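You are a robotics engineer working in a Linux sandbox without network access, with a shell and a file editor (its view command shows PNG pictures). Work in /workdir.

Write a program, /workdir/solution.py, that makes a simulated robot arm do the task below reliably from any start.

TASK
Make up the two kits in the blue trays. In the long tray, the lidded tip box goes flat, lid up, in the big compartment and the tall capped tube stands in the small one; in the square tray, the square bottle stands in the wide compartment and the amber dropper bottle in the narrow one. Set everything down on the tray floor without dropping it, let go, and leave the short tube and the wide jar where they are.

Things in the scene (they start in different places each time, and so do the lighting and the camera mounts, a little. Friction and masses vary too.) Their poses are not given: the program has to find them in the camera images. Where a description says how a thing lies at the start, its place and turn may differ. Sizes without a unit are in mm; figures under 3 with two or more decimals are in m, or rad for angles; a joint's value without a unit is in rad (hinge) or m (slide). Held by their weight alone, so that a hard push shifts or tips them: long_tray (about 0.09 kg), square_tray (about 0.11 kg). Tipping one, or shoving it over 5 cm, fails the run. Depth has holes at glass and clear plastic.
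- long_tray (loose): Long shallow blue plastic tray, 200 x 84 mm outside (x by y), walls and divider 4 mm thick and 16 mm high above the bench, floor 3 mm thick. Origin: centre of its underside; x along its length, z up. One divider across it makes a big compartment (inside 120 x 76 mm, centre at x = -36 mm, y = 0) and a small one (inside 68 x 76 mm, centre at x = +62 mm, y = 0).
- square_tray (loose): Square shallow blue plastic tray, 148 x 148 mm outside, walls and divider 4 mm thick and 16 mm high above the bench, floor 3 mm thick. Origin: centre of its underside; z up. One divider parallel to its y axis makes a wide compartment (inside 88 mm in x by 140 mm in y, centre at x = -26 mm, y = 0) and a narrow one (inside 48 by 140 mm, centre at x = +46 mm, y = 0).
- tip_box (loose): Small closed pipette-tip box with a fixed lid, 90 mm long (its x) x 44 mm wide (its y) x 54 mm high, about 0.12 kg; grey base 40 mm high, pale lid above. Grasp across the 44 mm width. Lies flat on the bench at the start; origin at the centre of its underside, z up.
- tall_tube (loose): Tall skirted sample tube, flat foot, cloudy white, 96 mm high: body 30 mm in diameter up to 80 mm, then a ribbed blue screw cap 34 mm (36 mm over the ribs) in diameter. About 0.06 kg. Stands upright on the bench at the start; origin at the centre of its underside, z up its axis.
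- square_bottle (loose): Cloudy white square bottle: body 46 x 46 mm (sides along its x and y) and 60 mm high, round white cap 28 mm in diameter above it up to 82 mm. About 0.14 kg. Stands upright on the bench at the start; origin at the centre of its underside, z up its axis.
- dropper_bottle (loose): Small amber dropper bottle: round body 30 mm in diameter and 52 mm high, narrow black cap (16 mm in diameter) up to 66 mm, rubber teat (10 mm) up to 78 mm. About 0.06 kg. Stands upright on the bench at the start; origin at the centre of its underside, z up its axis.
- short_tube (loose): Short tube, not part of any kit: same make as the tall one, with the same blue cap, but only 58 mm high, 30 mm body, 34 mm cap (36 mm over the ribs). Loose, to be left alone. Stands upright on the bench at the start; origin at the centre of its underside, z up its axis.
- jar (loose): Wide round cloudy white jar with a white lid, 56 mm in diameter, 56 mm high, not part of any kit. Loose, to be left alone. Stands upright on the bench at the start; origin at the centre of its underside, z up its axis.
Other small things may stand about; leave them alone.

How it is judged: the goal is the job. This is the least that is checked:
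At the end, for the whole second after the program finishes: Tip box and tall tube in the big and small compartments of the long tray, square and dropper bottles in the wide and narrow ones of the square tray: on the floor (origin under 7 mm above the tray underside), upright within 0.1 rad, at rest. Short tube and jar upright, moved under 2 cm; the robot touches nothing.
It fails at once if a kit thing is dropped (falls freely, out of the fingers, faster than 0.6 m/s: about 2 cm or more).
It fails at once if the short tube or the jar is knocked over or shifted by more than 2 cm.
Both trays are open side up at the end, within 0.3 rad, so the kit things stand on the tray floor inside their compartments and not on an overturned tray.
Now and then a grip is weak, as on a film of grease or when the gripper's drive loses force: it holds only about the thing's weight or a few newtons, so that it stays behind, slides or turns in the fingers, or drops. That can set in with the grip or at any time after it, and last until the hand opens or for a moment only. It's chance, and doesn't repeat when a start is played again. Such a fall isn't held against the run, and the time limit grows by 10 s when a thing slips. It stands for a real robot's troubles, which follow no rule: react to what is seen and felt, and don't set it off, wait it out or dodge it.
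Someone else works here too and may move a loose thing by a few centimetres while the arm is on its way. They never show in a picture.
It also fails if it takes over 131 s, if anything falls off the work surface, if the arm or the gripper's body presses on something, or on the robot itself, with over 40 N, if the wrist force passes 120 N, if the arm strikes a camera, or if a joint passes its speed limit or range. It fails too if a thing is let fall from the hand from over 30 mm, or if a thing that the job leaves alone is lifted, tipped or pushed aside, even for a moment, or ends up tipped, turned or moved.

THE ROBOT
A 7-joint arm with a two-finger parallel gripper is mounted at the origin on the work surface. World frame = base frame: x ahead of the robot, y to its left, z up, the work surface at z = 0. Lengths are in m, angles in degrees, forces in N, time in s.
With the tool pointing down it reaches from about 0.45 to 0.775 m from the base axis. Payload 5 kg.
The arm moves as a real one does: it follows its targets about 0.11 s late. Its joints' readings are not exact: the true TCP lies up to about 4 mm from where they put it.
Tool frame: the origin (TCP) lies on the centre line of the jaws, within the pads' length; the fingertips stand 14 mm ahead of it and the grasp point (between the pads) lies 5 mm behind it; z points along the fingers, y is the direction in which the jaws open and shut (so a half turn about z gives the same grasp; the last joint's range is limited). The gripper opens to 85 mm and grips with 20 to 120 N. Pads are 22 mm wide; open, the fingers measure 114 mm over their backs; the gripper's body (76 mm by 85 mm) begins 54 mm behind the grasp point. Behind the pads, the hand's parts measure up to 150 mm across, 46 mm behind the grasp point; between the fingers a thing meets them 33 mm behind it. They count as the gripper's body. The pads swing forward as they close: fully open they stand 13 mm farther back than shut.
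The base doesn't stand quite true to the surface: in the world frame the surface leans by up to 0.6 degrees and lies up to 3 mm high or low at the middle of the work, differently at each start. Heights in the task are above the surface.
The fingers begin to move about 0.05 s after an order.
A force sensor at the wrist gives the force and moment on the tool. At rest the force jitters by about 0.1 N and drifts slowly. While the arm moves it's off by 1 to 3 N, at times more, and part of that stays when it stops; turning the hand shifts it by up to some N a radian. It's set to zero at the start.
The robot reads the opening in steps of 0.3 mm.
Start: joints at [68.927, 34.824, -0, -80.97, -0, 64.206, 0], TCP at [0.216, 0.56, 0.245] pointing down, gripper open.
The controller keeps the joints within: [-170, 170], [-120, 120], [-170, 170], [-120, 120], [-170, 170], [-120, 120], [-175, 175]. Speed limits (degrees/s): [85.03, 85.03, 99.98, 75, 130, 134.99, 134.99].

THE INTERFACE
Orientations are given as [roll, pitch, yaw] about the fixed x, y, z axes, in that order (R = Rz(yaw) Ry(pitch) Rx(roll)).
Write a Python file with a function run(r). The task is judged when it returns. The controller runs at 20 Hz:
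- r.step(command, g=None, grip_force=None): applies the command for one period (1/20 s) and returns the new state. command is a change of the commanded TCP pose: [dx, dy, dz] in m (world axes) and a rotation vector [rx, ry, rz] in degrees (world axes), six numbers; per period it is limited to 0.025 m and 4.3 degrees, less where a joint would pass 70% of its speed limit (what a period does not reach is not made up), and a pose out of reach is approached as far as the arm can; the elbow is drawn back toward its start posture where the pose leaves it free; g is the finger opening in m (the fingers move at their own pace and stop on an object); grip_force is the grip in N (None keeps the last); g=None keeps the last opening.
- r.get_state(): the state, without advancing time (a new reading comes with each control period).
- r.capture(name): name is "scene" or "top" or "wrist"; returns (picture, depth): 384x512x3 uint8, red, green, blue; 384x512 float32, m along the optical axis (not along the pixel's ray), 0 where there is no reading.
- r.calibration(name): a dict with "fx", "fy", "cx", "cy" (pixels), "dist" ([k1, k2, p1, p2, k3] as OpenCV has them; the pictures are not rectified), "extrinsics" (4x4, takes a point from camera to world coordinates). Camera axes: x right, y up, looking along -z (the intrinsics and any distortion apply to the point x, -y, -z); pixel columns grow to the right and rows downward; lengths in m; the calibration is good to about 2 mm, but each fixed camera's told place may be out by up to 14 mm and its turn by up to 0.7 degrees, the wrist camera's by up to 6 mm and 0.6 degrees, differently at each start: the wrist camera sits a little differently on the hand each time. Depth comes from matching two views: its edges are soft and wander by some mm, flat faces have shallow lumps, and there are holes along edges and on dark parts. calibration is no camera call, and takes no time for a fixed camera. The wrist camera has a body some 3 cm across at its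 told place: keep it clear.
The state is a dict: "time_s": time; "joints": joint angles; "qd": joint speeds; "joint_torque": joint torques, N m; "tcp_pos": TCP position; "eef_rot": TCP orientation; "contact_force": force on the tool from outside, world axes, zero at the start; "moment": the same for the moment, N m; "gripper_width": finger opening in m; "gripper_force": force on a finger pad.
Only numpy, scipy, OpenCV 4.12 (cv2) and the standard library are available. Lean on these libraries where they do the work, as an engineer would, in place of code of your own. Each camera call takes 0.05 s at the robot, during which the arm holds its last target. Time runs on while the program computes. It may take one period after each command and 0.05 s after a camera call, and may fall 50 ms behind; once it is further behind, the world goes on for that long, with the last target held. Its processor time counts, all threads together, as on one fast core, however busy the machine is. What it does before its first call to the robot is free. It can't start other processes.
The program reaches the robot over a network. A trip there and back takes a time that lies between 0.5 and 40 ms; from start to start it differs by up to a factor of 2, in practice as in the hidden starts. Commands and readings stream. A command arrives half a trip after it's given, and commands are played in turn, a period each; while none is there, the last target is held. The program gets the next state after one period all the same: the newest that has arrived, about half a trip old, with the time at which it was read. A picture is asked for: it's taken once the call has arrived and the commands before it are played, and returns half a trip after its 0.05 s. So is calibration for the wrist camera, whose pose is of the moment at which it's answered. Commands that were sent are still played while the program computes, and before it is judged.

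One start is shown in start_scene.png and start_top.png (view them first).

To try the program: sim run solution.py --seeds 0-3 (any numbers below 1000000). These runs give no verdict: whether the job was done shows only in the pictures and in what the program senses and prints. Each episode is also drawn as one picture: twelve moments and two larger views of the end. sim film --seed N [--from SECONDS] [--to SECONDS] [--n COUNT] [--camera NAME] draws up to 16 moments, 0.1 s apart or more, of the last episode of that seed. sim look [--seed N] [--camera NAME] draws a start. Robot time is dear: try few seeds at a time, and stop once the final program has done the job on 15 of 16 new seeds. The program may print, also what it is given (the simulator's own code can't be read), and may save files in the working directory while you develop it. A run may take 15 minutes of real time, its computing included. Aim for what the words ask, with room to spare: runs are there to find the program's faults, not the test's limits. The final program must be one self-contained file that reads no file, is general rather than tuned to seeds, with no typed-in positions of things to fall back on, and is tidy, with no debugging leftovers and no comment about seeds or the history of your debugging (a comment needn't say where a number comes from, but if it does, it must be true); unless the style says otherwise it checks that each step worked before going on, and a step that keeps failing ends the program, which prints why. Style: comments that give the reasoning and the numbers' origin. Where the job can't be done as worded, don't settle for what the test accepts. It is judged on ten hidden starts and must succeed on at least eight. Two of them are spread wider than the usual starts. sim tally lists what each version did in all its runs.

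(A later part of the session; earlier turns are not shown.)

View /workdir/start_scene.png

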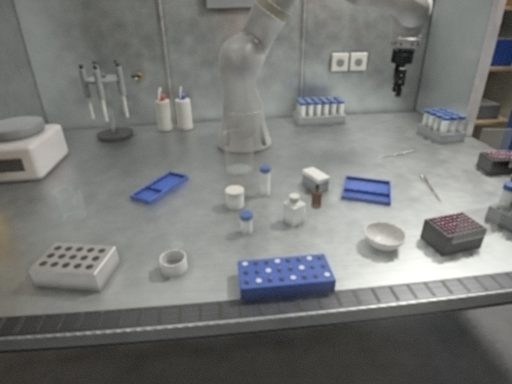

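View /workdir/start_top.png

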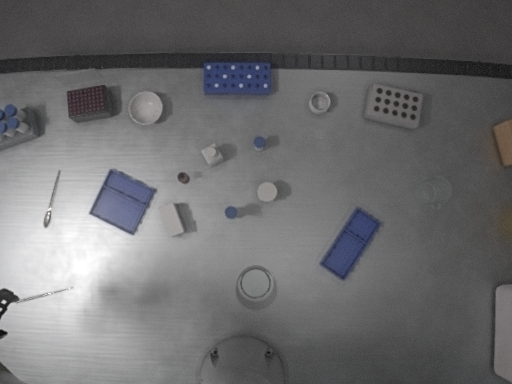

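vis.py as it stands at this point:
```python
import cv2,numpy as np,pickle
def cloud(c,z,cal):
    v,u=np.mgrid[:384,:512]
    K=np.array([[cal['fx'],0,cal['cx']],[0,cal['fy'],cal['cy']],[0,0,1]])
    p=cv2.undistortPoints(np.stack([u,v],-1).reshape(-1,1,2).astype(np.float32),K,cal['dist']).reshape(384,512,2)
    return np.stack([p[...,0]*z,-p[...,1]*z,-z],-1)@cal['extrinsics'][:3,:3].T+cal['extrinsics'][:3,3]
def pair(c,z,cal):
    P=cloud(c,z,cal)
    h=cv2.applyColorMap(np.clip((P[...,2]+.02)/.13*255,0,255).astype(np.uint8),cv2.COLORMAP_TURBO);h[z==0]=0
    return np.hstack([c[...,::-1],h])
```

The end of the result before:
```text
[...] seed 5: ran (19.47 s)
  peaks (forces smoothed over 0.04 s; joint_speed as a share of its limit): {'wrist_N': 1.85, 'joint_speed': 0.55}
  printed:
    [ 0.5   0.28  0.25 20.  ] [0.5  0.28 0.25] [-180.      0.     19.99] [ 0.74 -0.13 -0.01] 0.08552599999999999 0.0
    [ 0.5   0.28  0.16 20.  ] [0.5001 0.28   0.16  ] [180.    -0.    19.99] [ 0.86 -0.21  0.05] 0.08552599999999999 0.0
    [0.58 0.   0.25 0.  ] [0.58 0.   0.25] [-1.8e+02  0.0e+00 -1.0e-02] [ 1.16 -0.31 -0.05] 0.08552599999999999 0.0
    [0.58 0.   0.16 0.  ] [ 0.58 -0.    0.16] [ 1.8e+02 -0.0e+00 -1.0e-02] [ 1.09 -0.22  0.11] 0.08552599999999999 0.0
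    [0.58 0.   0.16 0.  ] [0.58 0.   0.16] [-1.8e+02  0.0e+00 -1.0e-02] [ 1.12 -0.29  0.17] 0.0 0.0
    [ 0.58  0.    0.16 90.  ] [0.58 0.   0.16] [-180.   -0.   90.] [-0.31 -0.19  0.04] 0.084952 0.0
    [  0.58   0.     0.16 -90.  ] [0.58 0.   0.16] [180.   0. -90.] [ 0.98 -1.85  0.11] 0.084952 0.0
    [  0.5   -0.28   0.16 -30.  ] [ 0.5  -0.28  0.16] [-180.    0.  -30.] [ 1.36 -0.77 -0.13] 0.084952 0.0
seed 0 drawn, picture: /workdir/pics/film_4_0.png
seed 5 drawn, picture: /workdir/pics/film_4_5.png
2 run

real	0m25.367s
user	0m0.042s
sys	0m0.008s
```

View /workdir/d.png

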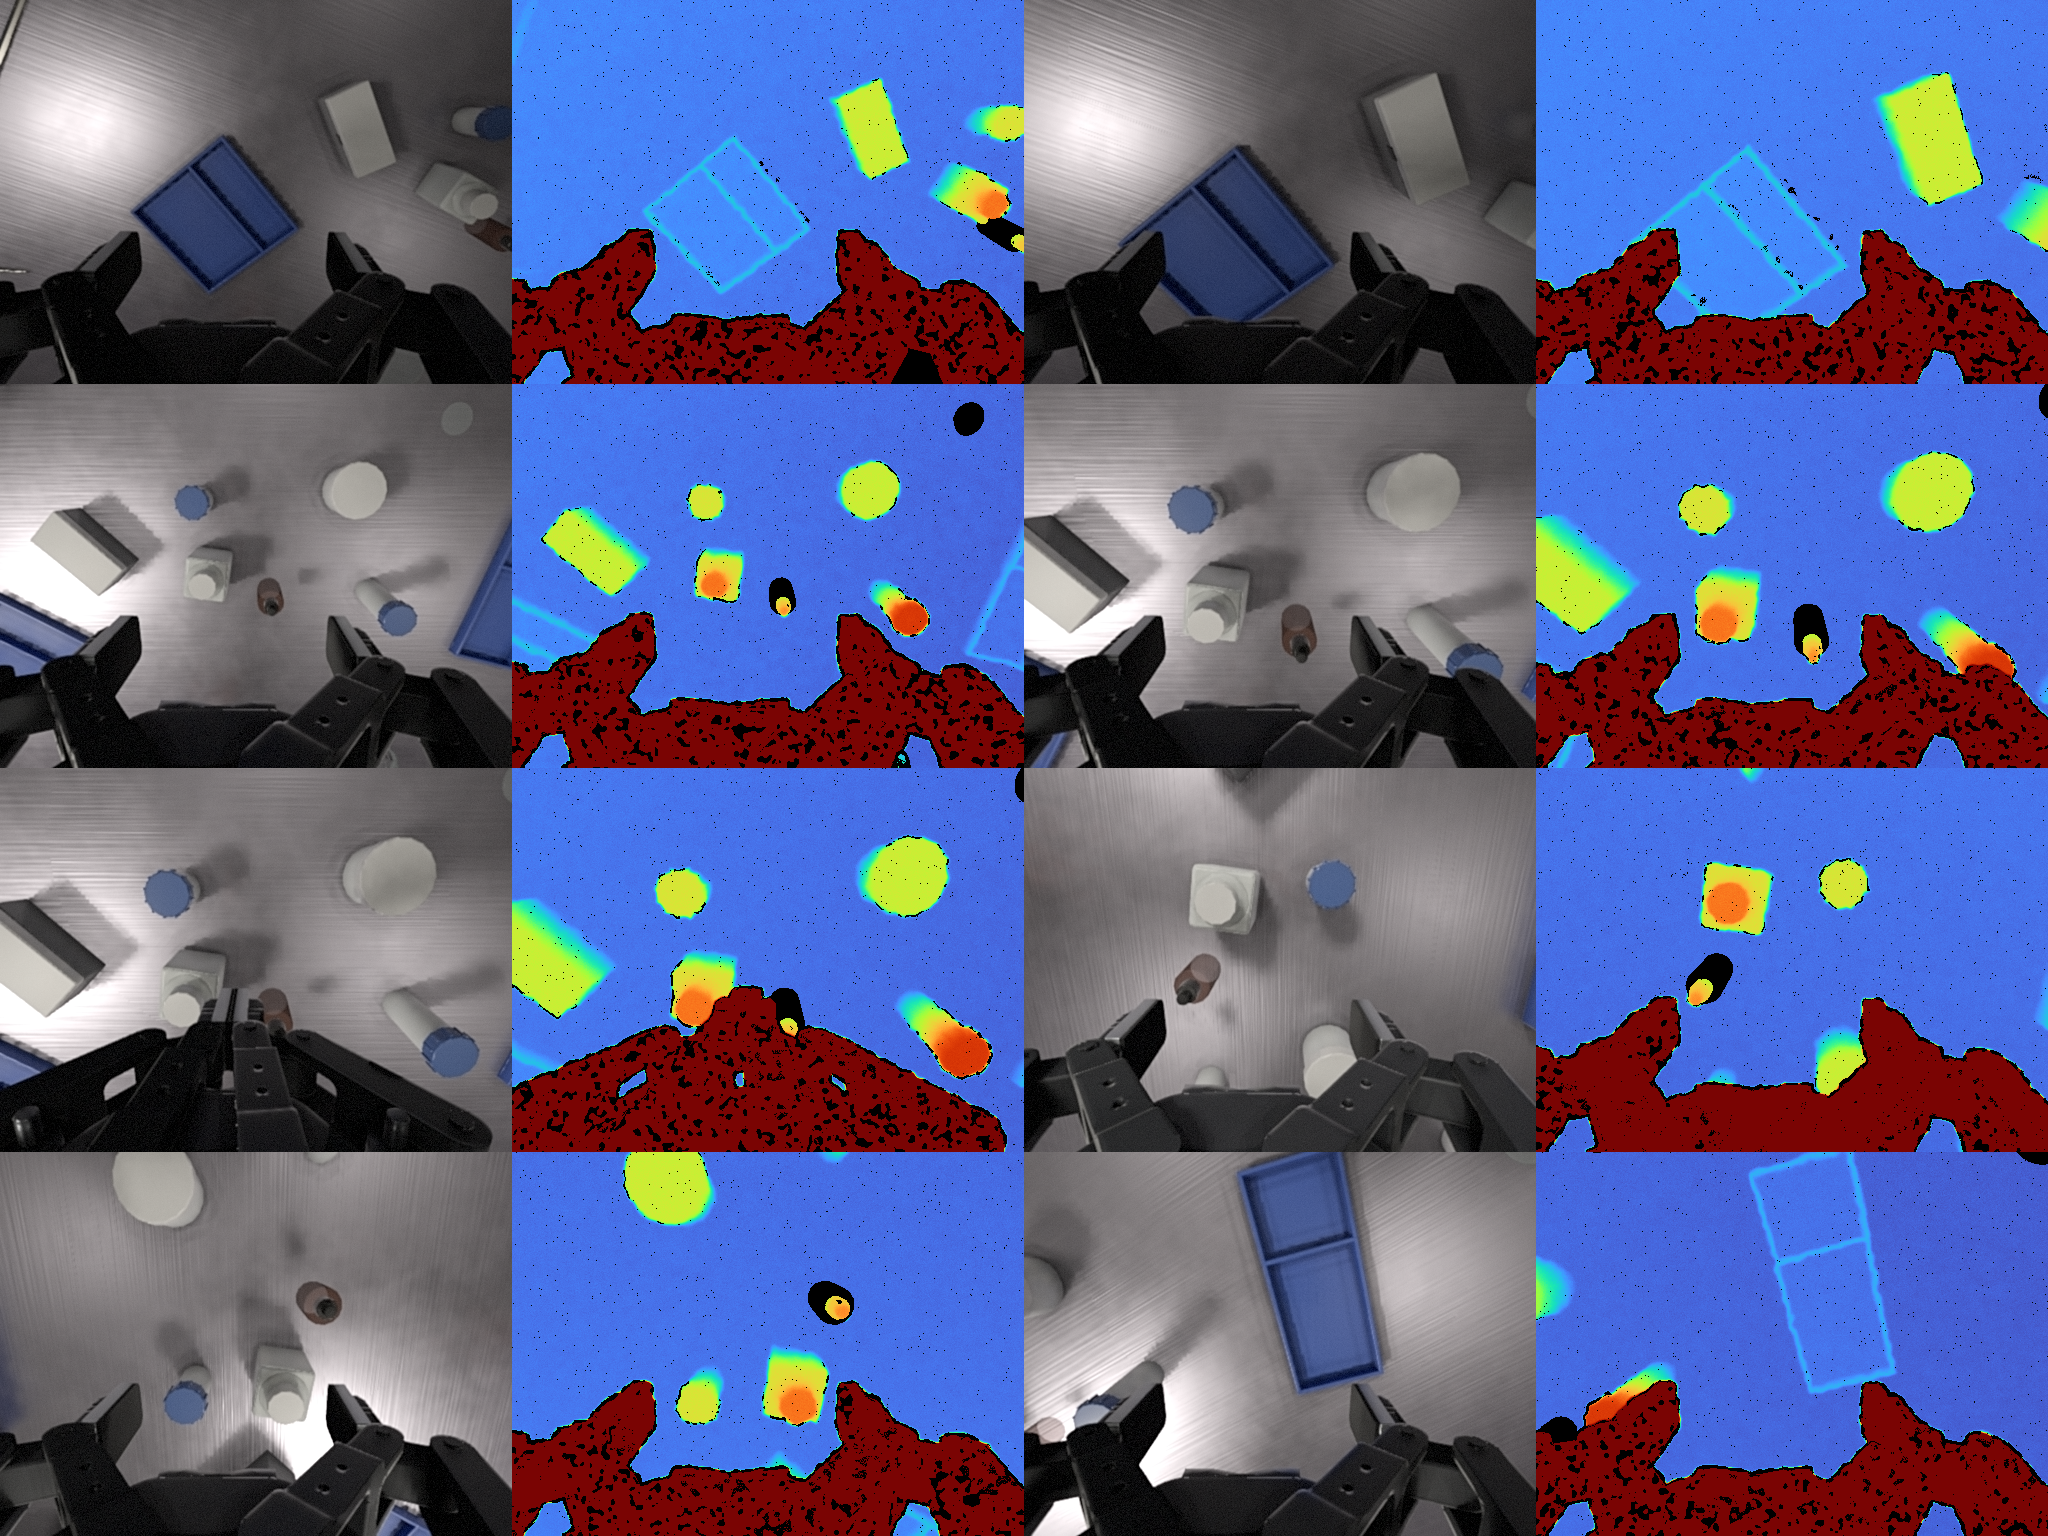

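```bash
cd /workdir; cat > a1.py <<'E'
from vis import *
from scipy.spatial.transform import Rotation as Ro
np.set_printoptions(precision=4,suppress=True,linewidth=150)
ims=[]
for k in (0,1):
    d=pickle.load(open('data/w%d.pkl'%k,'rb'))
    row=[]
    for i,(st,(c,z,cal)) in enumerate(d['w']):
        P=cloud(c,z,cal); R=Ro.from_euler('xyz',st['eef_rot'],degrees=True).as_matrix()
        T=np.eye(4);T[:3,:3]=R;T[:3,3]=st['tcp_pos']
        if i==0: print(np.linalg.inv(T)@cal['extrinsics'])
        Q=P[(z>0)&(abs(P[...,2])<.012)]
        for _ in range(4):
            A=np.c_[Q[:,:2]-st['tcp_pos'][:2],np.ones(len(Q))];w=np.linalg.lstsq(A,Q[:,2],rcond=None)[0];e=Q[:,2]-A@w;Q=Q[abs(e)<2.5*e.std()]
        L=(P-st['tcp_pos'])@R
        m=(z>0)&(L[...,2]<.03)
        print(k,i,'plane',w,'sd %.4f'%e.std(), 'zmax',np.percentile(L[m][:,2],99.5))
        if i in(2,4):
            F=L[m]*1000
            for a,b in((1,2),(0,2),(1,0)):
                im=np.zeros((500,640,3),np.uint8)
                for g in range(-80,81,10):
                    cv2.line(im,(320+4*g,0),(320+4*g,500),(50,50,50) if g else (0,0,200));cv2.line(im,(0,350+4*g),(640,350+4*g),(50,50,50) if g else (0,0,200))
                u=(F[:,a]*4+320).astype(int);v=(F[:,b]*4+350).astype(int);o=(u>=0)&(u<640)&(v>=0)&(v<500)
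                if b==0:o&=F[:,2]>-25
                im[v[o],u[o]]=255;row.append(im)
    ims+= [np.hstack(row[:3]),np.hstack(row[3:])]
cv2.imwrite('d.png',np.vstack(ims))
for t,st in d['log'][:90:3]: print(st['time_s'],t,st['tcp_pos'],st['contact_force'])
for t,st in d['log']:
    if 0.001<st['gripper_width']<.084: print(st['time_s'],st['gripper_width'],end=';')
E
python3 a1.py
```

View /workdir/d.png

```text
[[ 0.0001  0.9606  0.2778  0.0697]
 [ 1.     -0.0004  0.0011  0.0121]
 [ 0.0011  0.2778 -0.9606 -0.128 ]
 [ 0.      0.      0.      1.    ]]
0 0 plane [0.0016 0.0084 0.    ] sd 0.0009 zmax 0.00334876011544788
0 1 plane [-0.0008  0.0072  0.0003] sd 0.0010 zmax 0.004507672127825606
0 2 plane [ 0.0014  0.007  -0.0024] sd 0.0009 zmax 0.006237561837240743
0 3 plane [ 0.0017  0.0067 -0.0024] sd 0.0007 zmax 0.006282421425826058
0 4 plane [ 0.0017  0.0066 -0.0024] sd 0.0007 zmax 0.007966944873349847
0 5 plane [ 0.0009  0.0055 -0.0027] sd 0.0007 zmax 0.005217187731216837
0 6 plane [ 0.0025  0.0069 -0.0022] sd 0.0007 zmax 0.00490316409017449
0 7 plane [ 0.0009  0.0051 -0.0046] sd 0.0010 zmax 0.005628997129100744
[[ 0.0001  0.9606  0.2778  0.0697]
 [ 1.     -0.0004  0.0011  0.0121]
 [ 0.0011  0.2778 -0.9606 -0.1279]
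 [ 0.      0.      0.      1.    ]]
1 0 plane [-0.0033  0.0128  0.008 ] sd 0.0008 zmax 0.007773737501941107
1 1 plane [-0.0036  0.0126  0.0079] sd 0.0007 zmax 0.007563121514119657
1 2 plane [-0.0009  0.0133  0.0065] sd 0.0008 zmax 0.005230056277804985
1 3 plane [-0.0009  0.0129  0.0063] sd 0.0007 zmax 0.005546423310081259
1 4 plane [-0.0056  0.0121  0.0066] sd 0.0009 zmax 0.007146385878304445
1 5 plane [-0.0084 -0.      0.006 ] sd 0.0007 zmax 0.007699215686439336
1 6 plane [0.0117 0.0063 0.0065] sd 0.0007 zmax 0.0069661999147526904
1 7 plane [0.0006 0.0139 0.0049] sd 0.0009 zmax 0.00632574566688419
0.1583 [ 0.2183  0.5574  0.2454 68.4868] [0.2159 0.5598 0.2453] [-0.4493  0.7158 -0.0401]
0.3083 [ 0.2262  0.5496  0.2455 67.1192] [0.2206 0.555  0.2454] [-0.4723  0.4579  0.3644]
0.4583 [ 0.2353  0.5407  0.2457 65.562 ] [0.2288 0.547  0.2456] [0.0367 0.2127 0.1688]
0.6083 [ 0.2461  0.53    0.2458 63.6958] [0.2384 0.5376 0.2457] [-0.7001  0.4413 -0.0055]
0.7583 [ 0.2592  0.5171  0.246  61.4359] [0.2499 0.5263 0.2459] [-1.3242 -0.5604  0.6966]
0.9083 [ 0.2749  0.5016  0.2463 58.7418] [0.2638 0.5127 0.2461] [-0.0839 -0.1821 -0.772 ]
1.0583 [ 0.293   0.4838  0.2466 55.6217] [0.2802 0.4965 0.2464] [ 0.0667  0.8128 -0.0411]
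1.2083 [ 0.3133  0.4638  0.2469 52.1316] [0.299  0.478  0.2467] [ 1.1394  1.0446 -0.3588]
1.3583 [ 0.3352  0.4423  0.2473 48.3691] [0.3198 0.4576 0.247 ] [ 0.5235  1.5072 -0.909 ]
1.5083 [ 0.3579  0.4199  0.2477 44.4623] [0.3419 0.4358 0.2474] [ 1.447   0.2212 -0.4597]
1.6583 [ 0.3806  0.3976  0.248  40.5554] [0.3647 0.4134 0.2478] [ 1.4477 -0.487   0.5824]
1.8083 [ 0.4024  0.3761  0.2484 36.7929] [0.3871 0.3913 0.2481] [ 0.8497 -0.0103 -0.7304]
1.9583 [ 0.4227  0.3561  0.2487 33.3029] [0.4086 0.3701 0.2485] [ 2.2507 -1.5982 -0.1987]
2.1083 [ 0.4408  0.3383  0.249  30.1828] [0.4282 0.3507 0.2488] [ 1.533  -0.7024  0.2464]
2.2583 [ 0.4565  0.3228  0.2493 27.4887] [0.4456 0.3336 0.2491] [ 2.1325 -0.6211  0.6473]
2.4083 [ 0.4696  0.3099  0.2495 25.2288] [0.4605 0.3189 0.2493] [ 2.295  -1.0844 -0.2303]
2.5583 [ 0.4805  0.2992  0.2497 23.3626] [0.4729 0.3067 0.2495] [ 1.6887 -1.1582  0.3277]
2.7083 [ 0.4895  0.2903  0.2498 21.8054] [0.4832 0.2965 0.2497] [ 1.6125 -0.7325 -0.5898]
2.8583 [ 0.4975  0.2825  0.25   20.4377] [0.4919 0.288  0.2499] [ 1.7764 -1.5524  0.103 ]
3.0083 [ 0.5   0.28  0.25 20.  ] [0.4989 0.281  0.2499] [ 2.1796 -2.7235  0.1025]
3.1583 [ 0.5   0.28  0.25 20.  ] [0.5  0.28 0.25] [ 1.7901 -1.1722 -0.2895]
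3.3083 [ 0.5   0.28  0.25 20.  ] [0.5  0.28 0.25] [ 1.8408 -1.1362 -0.2252]
3.525 [ 0.5     0.28    0.2461 20.    ] [0.5    0.2799 0.2499] [ 1.816  -1.1843  0.583 ]
3.675 [ 0.5     0.28    0.2262 20.    ] [0.5001 0.28   0.241 ] [ 1.1525 -1.5307  1.4053]
3.825 [ 0.5     0.28    0.1939 20.    ] [0.5002 0.2801 0.2167] [ 2.7609 -1.4362  1.0955]
3.975 [ 0.5     0.28    0.1688 20.    ] [0.5    0.28   0.1856] [ 1.4543 -1.355  -1.3224]
4.125 [ 0.5   0.28  0.16 20.  ] [0.5    0.28   0.1652] [ 2.0428 -1.8497 -1.864 ]
4.275 [ 0.5   0.28  0.16 20.  ] [0.4999 0.2799 0.1601] [ 1.9058 -1.2066 -0.0939]
4.425 [ 0.5   0.28  0.16 20.  ] [0.5  0.28 0.16] [ 1.7567 -1.128  -0.046 ]
4.575 [ 0.5   0.28  0.16 20.  ] [0.5  0.28 0.16] [ 1.7655 -1.1611 -0.0994]
8.625 0.08093399999999999;8.675 0.074333;8.725 0.06744499999999999;8.775 0.06027;8.825 0.052807999999999994;8.875 0.045346;8.925 0.037597;8.975 0.029560999999999997;9.025 0.021525;9.075 0.013489;9.125 0.006026999999999999;9.5917 0.004592;9.6417 0.012053999999999999;9.6917 0.019516;9.7417 0.026978;9.7917 0.03444;9.8417 0.041901999999999995;9.8917 0.049364;9.9417 0.056825999999999995;9.9917 0.064001;10.0417 0.07117599999999999;10.0917 0.077777;
```

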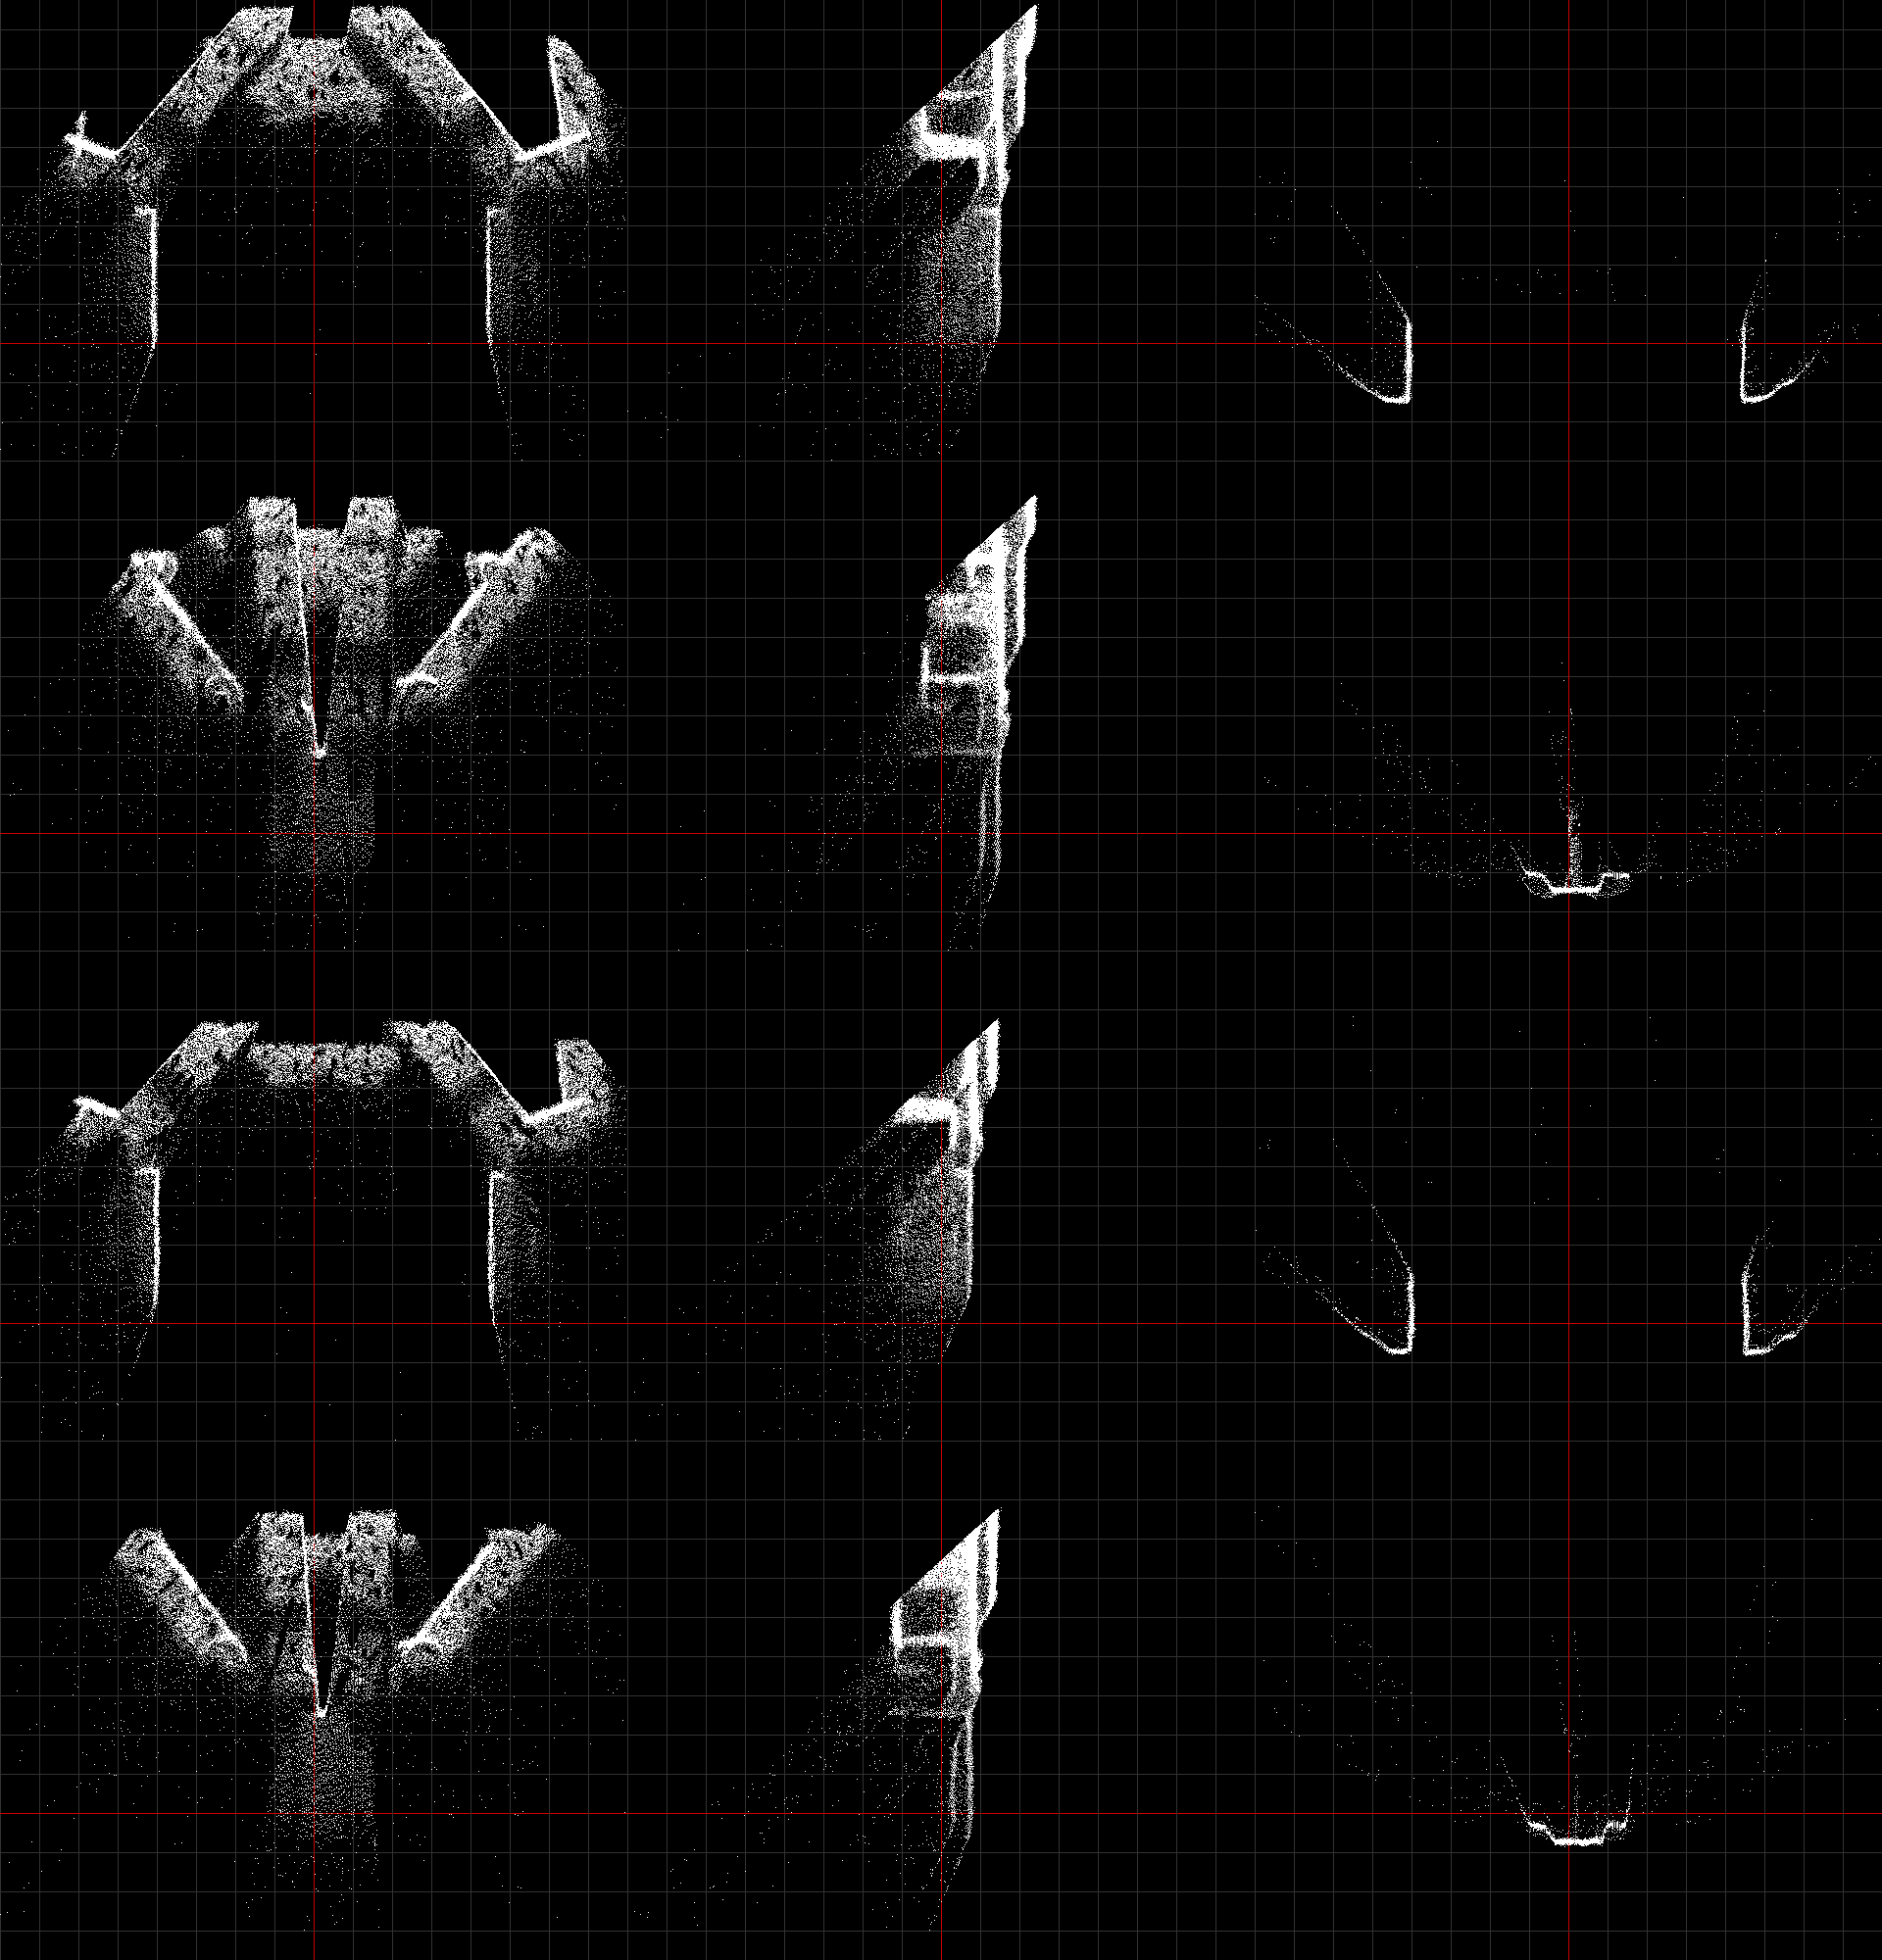

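```bash
cd /workdir; cat > a2.py <<'E'
from vis import *
from scipy import ndimage
np.set_printoptions(precision=3,suppress=True,linewidth=150)
def blobs(c,z,cal,step,cell,lab):
    P=cloud(c,z,cal);ok=z>0
    m=ok&(abs(P[...,2])<.03)&(P[...,0]>.2)&(P[...,0]<.8)&(abs(P[...,1])<.5);Q=P[m][::7]
    for _ in range(5):
        A=np.c_[Q[:,:2],np.ones(len(Q))];w=np.linalg.lstsq(A,Q[:,2],rcond=None)[0];e=Q[:,2]-A@w;Q=Q[abs(e)<2.5*e.std()]
    h=(P[...,2]-P[...,:2]@w[:2]-w[2]).astype(np.float32);print(lab,'sd',e.std())
    k=np.ones((3,3),np.uint8)
    g=cv2.dilate(np.where(ok,z,0),k)-cv2.erode(np.where(ok,z,9).astype(np.float32),k)
    m=ok&(g<step)&(h>.022)&(h<.12)&(P[...,0]>.3)&(P[...,0]<.85)&(abs(P[...,1])<.5)
    Q=P[m];H=h[m];C=c[m].astype(float)
    ij=((Q[:,:2]-[.3,-.5])/cell).astype(int);G=np.zeros((int(.55/cell)+1,int(1/cell)+1),bool);G[ij[:,0],ij[:,1]]=1
    L,n=ndimage.label(G,np.ones((3,3)));l=L[ij[:,0],ij[:,1]]
    im=np.zeros((700,700,3),np.uint8);c0=np.median(Q[:,:2],0)
    u=((c0[1]-Q[:,1])*1600+350).astype(int);v=((c0[0]-Q[:,0])*1600+350).astype(int);o=(u>=0)&(u<700)&(v>=0)&(v<700)
    im[v[o],u[o]]=cv2.applyColorMap((H[o]/.1*255).clip(0,255).astype(np.uint8)[:,None],cv2.COLORMAP_TURBO)[:,0]
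    for i in range(1,n+1):
        s=l==i
        if s.sum()<5:continue
        top=np.percentile(H[s],97);t=s&(H>top-.006);b=s&(H>top*.55)
        R=cv2.minAreaRect((Q[t][:,:2]*1000).astype(np.float32));B=cv2.minAreaRect((Q[b][:,:2]*1000).astype(np.float32))
        print('  ',s.sum(),'top %.1f'%(top*1e3),np.round(R[0],1),np.round(R[1]),np.round(B[1]),round(B[2],1),C[t].mean(0).round())
    return im
for f in ['g0','g1','w0']:
    d=pickle.load(open('data/%s.pkl'%f,'rb'));blobs(*d['top'],.02,.005,f)
ims=[]
for k in (0,1):
  d=pickle.load(open('data/w%d.pkl'%k,'rb'))
  for i in (2,3,5): ims.append(blobs(*d['w'][i][1],.006,.003,i))
cv2.imwrite('d.png',np.vstack([np.hstack(ims[:3]),np.hstack(ims[3:])]))
E
python3 a2.py
```

View /workdir/d.png

```text
g0 sd 0.0029887547122224825
   96 top 62.6 [415.2 115.8] [21. 17.] [31. 27.] 89.4 [45. 53. 73.]
   411 top 58.3 [476.7  19.1] [77. 33.] [87. 41.] 86.9 [125. 123. 123.]
   192 top 80.7 [553.7 -79.6] [18. 22.] [40. 43.] 15.9 [137. 136. 135.]
   15 top 72.8 [629.5  17.2] [6. 8.] [ 7. 14.] 3.0 [56. 51. 50.]
   242 top 57.7 [661.9 -50.1] [45. 36.] [45. 52.] 77.6 [138. 136. 135.]
   75 top 99.0 [714.3  16.9] [18. 20.] [31. 21.] 0.8 [52. 63. 90.]
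   1417 top 55.5 [ 801.3 -439. ] [135.  90.] [133. 106.] 88.3 [87. 85. 86.]
   175 top 29.4 [812.  297.4] [62. 97.] [70. 99.] 18.1 [126. 124. 124.]
   993 top 66.3 [811.3 452.8] [ 73. 102.] [ 84. 108.] 9.1 [45. 31. 37.]
   5 top 24.2 [ 826.  -247.3] [12.  4.] [12.  4.] 41.7 [111. 110. 111.]
   216 top 37.8 [847.3  19.1] [  9. 184.] [ 11. 191.] 0.0 [ 52.  62. 100.]
g1 sd 0.003023317144182637
   46 top 58.9 [438.5  80.4] [20. 11.] [25. 16.] 26.2 [ 94. 111. 150.]
   151 top 83.8 [470.8  -5.1] [19. 22.] [42. 39.] 87.8 [175. 176. 171.]
   57 top 98.2 [ 585.5 -169.6] [16. 19.] [21. 31.] 88.8 [ 87.  98. 126.]
   13 top 68.2 [639.2 197.4] [ 5. 10.] [ 5. 12.] 49.5 [60. 48. 45.]
   413 top 56.4 [ 686.4 -108.1] [80. 37.] [92. 49.] 10.8 [171. 169. 168.]
   260 top 57.8 [709.3 112.6] [46. 45.] [58. 49.] 38.9 [171. 172. 166.]
   1569 top 55.6 [ 791. -428.] [142.  92.] [150. 104.] 82.6 [116. 117. 116.]
   217 top 31.3 [790.6 313.8] [69. 95.] [83. 95.] 26.7 [166. 164. 164.]
   799 top 66.6 [787.5 466.3] [71. 76.] [89. 86.] 6.1 [71. 50. 59.]
   19 top 25.9 [ 776.4 -201. ] [33.  7.] [33.  7.] 88.1 [147. 147. 148.]
   7 top 26.9 [ 814.7 -232.8] [17.  4.] [17.  4.] 39.8 [155. 154. 155.]
   538 top 40.0 [837.1  37.1] [186.  25.] [ 25. 196.] 0.0 [ 96. 111. 159.]
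w0 sd 0.0029666761832224655
   84 top 97.9 [ 516.3 -145.4] [19. 21.] [26. 31.] 78.7 [53. 65. 95.]
   16 top 72.4 [520.5 -24.1] [6. 6.] [14.  9.] 43.7 [34. 29. 30.]
   159 top 86.8 [546.5  50.4] [17. 17.] [39. 39.] 83.8 [148. 147. 148.]
   352 top 56.8 [571.9 182.5] [74. 33.] [79. 43.] 46.3 [156. 155. 156.]
   197 top 59.6 [ 634.9 -107.8] [28. 40.] [40. 52.] 86.5 [144. 142. 143.]
   51 top 60.2 [627.7  57.9] [14. 15.] [21. 22.] 9.2 [ 58.  70. 102.]
   1433 top 53.8 [ 792.8 -439.5] [136.  90.] [140. 106.] 83.3 [73. 74. 75.]
   12 top 26.4 [749.9 268.8] [18.  9.] [18.  9.] 87.9 [129. 128. 128.]
   1021 top 65.7 [802.9 451.8] [ 78. 110.] [ 92. 107.] 3.1 [48. 34. 41.]
   166 top 32.5 [817.2 309.8] [28. 76.] [60. 89.] 25.8 [122. 121. 122.]
   431 top 40.1 [841.9  17.2] [180.  17.] [187.  20.] 89.9 [ 59.  70. 108.]
2 sd 0.0008480940540700155
   897 top 96.8 [ 522.  -152.5] [30. 28.] [30. 28.] 57.9 [ 81.  94. 125.]
   148 top 77.7 [524.  -28.5] [4. 5.] [10. 16.] 20.5 [41. 40. 37.]
   1127 top 82.8 [553.5  42. ] [22. 23.] [42. 43.] 79.0 [179. 176. 169.]
   3474 top 55.3 [578.5 176.2] [87. 42.] [87. 43.] 45.6 [192. 188. 181.]
   2073 top 57.5 [ 643.3 -114.6] [48. 51.] [48. 51.] 24.5 [171. 168. 161.]
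   659 top 59.1 [632.   50.5] [29. 28.] [29. 28.] 83.0 [ 80.  95. 128.]
3 sd 0.0007037011515530567
   1925 top 96.4 [ 530.  -153.8] [32. 15.] [19. 31.] 8.2 [ 68.  82. 113.]
   329 top 77.8 [524.4 -28.2] [6. 7.] [10. 16.] 9.8 [33. 32. 30.]
   2677 top 82.8 [552.4  41. ] [24. 25.] [45. 43.] 78.7 [180. 176. 170.]
   5914 top 55.1 [571.7 172.7] [74. 49.] [88. 49.] 44.7 [195. 192. 185.]
   4319 top 57.3 [ 643.7 -114. ] [52. 51.] [52. 53.] 76.6 [149. 146. 140.]
   1436 top 59.1 [632.2  51.9] [30. 31.] [31. 31.] 49.5 [ 87. 101. 134.]
5 sd 0.0007030284942664486
   403 top 78.2 [521.3 -22.4] [7. 8.] [12. 16.] 51.7 [46. 44. 42.]
   102 top 61.7 [530.9  32.1] [ 7. 15.] [ 7. 15.] 41.8 [175. 174. 168.]
   2726 top 82.9 [549.7  47.5] [26. 24.] [43. 43.] 79.5 [188. 185. 178.]
   31 top 39.7 [560.5 136.7] [4. 2.] [8. 3.] 39.5 [78. 76. 76.]
   1371 top 59.1 [629.7  58.6] [30. 30.] [30. 30.] 33.2 [ 79.  98. 138.]
   1458 top 57.2 [630.  -97.8] [47. 23.] [48. 23.] 49.2 [184. 181. 174.]
2 sd 0.0008337838397371845
   555 top 59.0 [404.5 104.1] [27. 30.] [27. 32.] 75.7 [ 63.  76. 102.]
   2651 top 54.9 [465.2  11.8] [83. 42.] [83. 42.] 85.4 [151. 148. 143.]
   1222 top 82.8 [544.3 -82.4] [24. 23.] [41. 43.] 15.2 [146. 144. 138.]
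   140 top 78.6 [623.2  12.1] [6. 8.] [15. 15.] 62.5 [37. 36. 34.]
   2220 top 57.4 [652.3 -55.4] [50. 50.] [50. 50.] 57.2 [146. 144. 138.]
   1193 top 97.1 [704.9  18.2] [30. 28.] [30. 28.] 21.2 [51. 66. 96.]
3 sd 0.0007428908455030752
   432 top 50.8 [420.2 101.3] [13.  4.] [23.  9.] 63.9 [34. 41. 57.]
   5886 top 54.8 [462.5  12.5] [88. 48.] [89. 51.] 85.7 [155. 153. 147.]
   2566 top 82.3 [548.  -87.1] [24. 15.] [33. 44.] 17.0 [146. 144. 138.]
   318 top 78.5 [623.   11.1] [7. 8.] [15. 15.] 62.4 [38. 38. 36.]
   4625 top 57.2 [652.7 -56.8] [51. 52.] [51. 52.] 7.4 [134. 132. 126.]
   1095 top 97.0 [694.6  15.9] [12. 29.] [32. 12.] 87.4 [ 57.  72. 102.]
5 sd 0.0006975286992492242
   1129 top 57.4 [423.7  98.9] [23.  8.] [29. 13.] 82.8 [47. 56. 77.]
   7367 top 55.0 [467.8  10.5] [87. 46.] [87. 46.] 84.9 [183. 180. 174.]
   3139 top 82.2 [548.5 -85.1] [25. 23.] [43. 47.] 9.9 [175. 172. 165.]
   371 top 77.9 [627.9  10.4] [8. 7.] [16. 12.] 39.1 [49. 48. 46.]
   1573 top 57.0 [653.6 -51.6] [50. 39.] [50. 39.] 31.7 [177. 174. 167.]
   3099 top 96.8 [710.2  16.2] [30. 32.] [31. 32.] 88.3 [ 79.  95. 129.]
```

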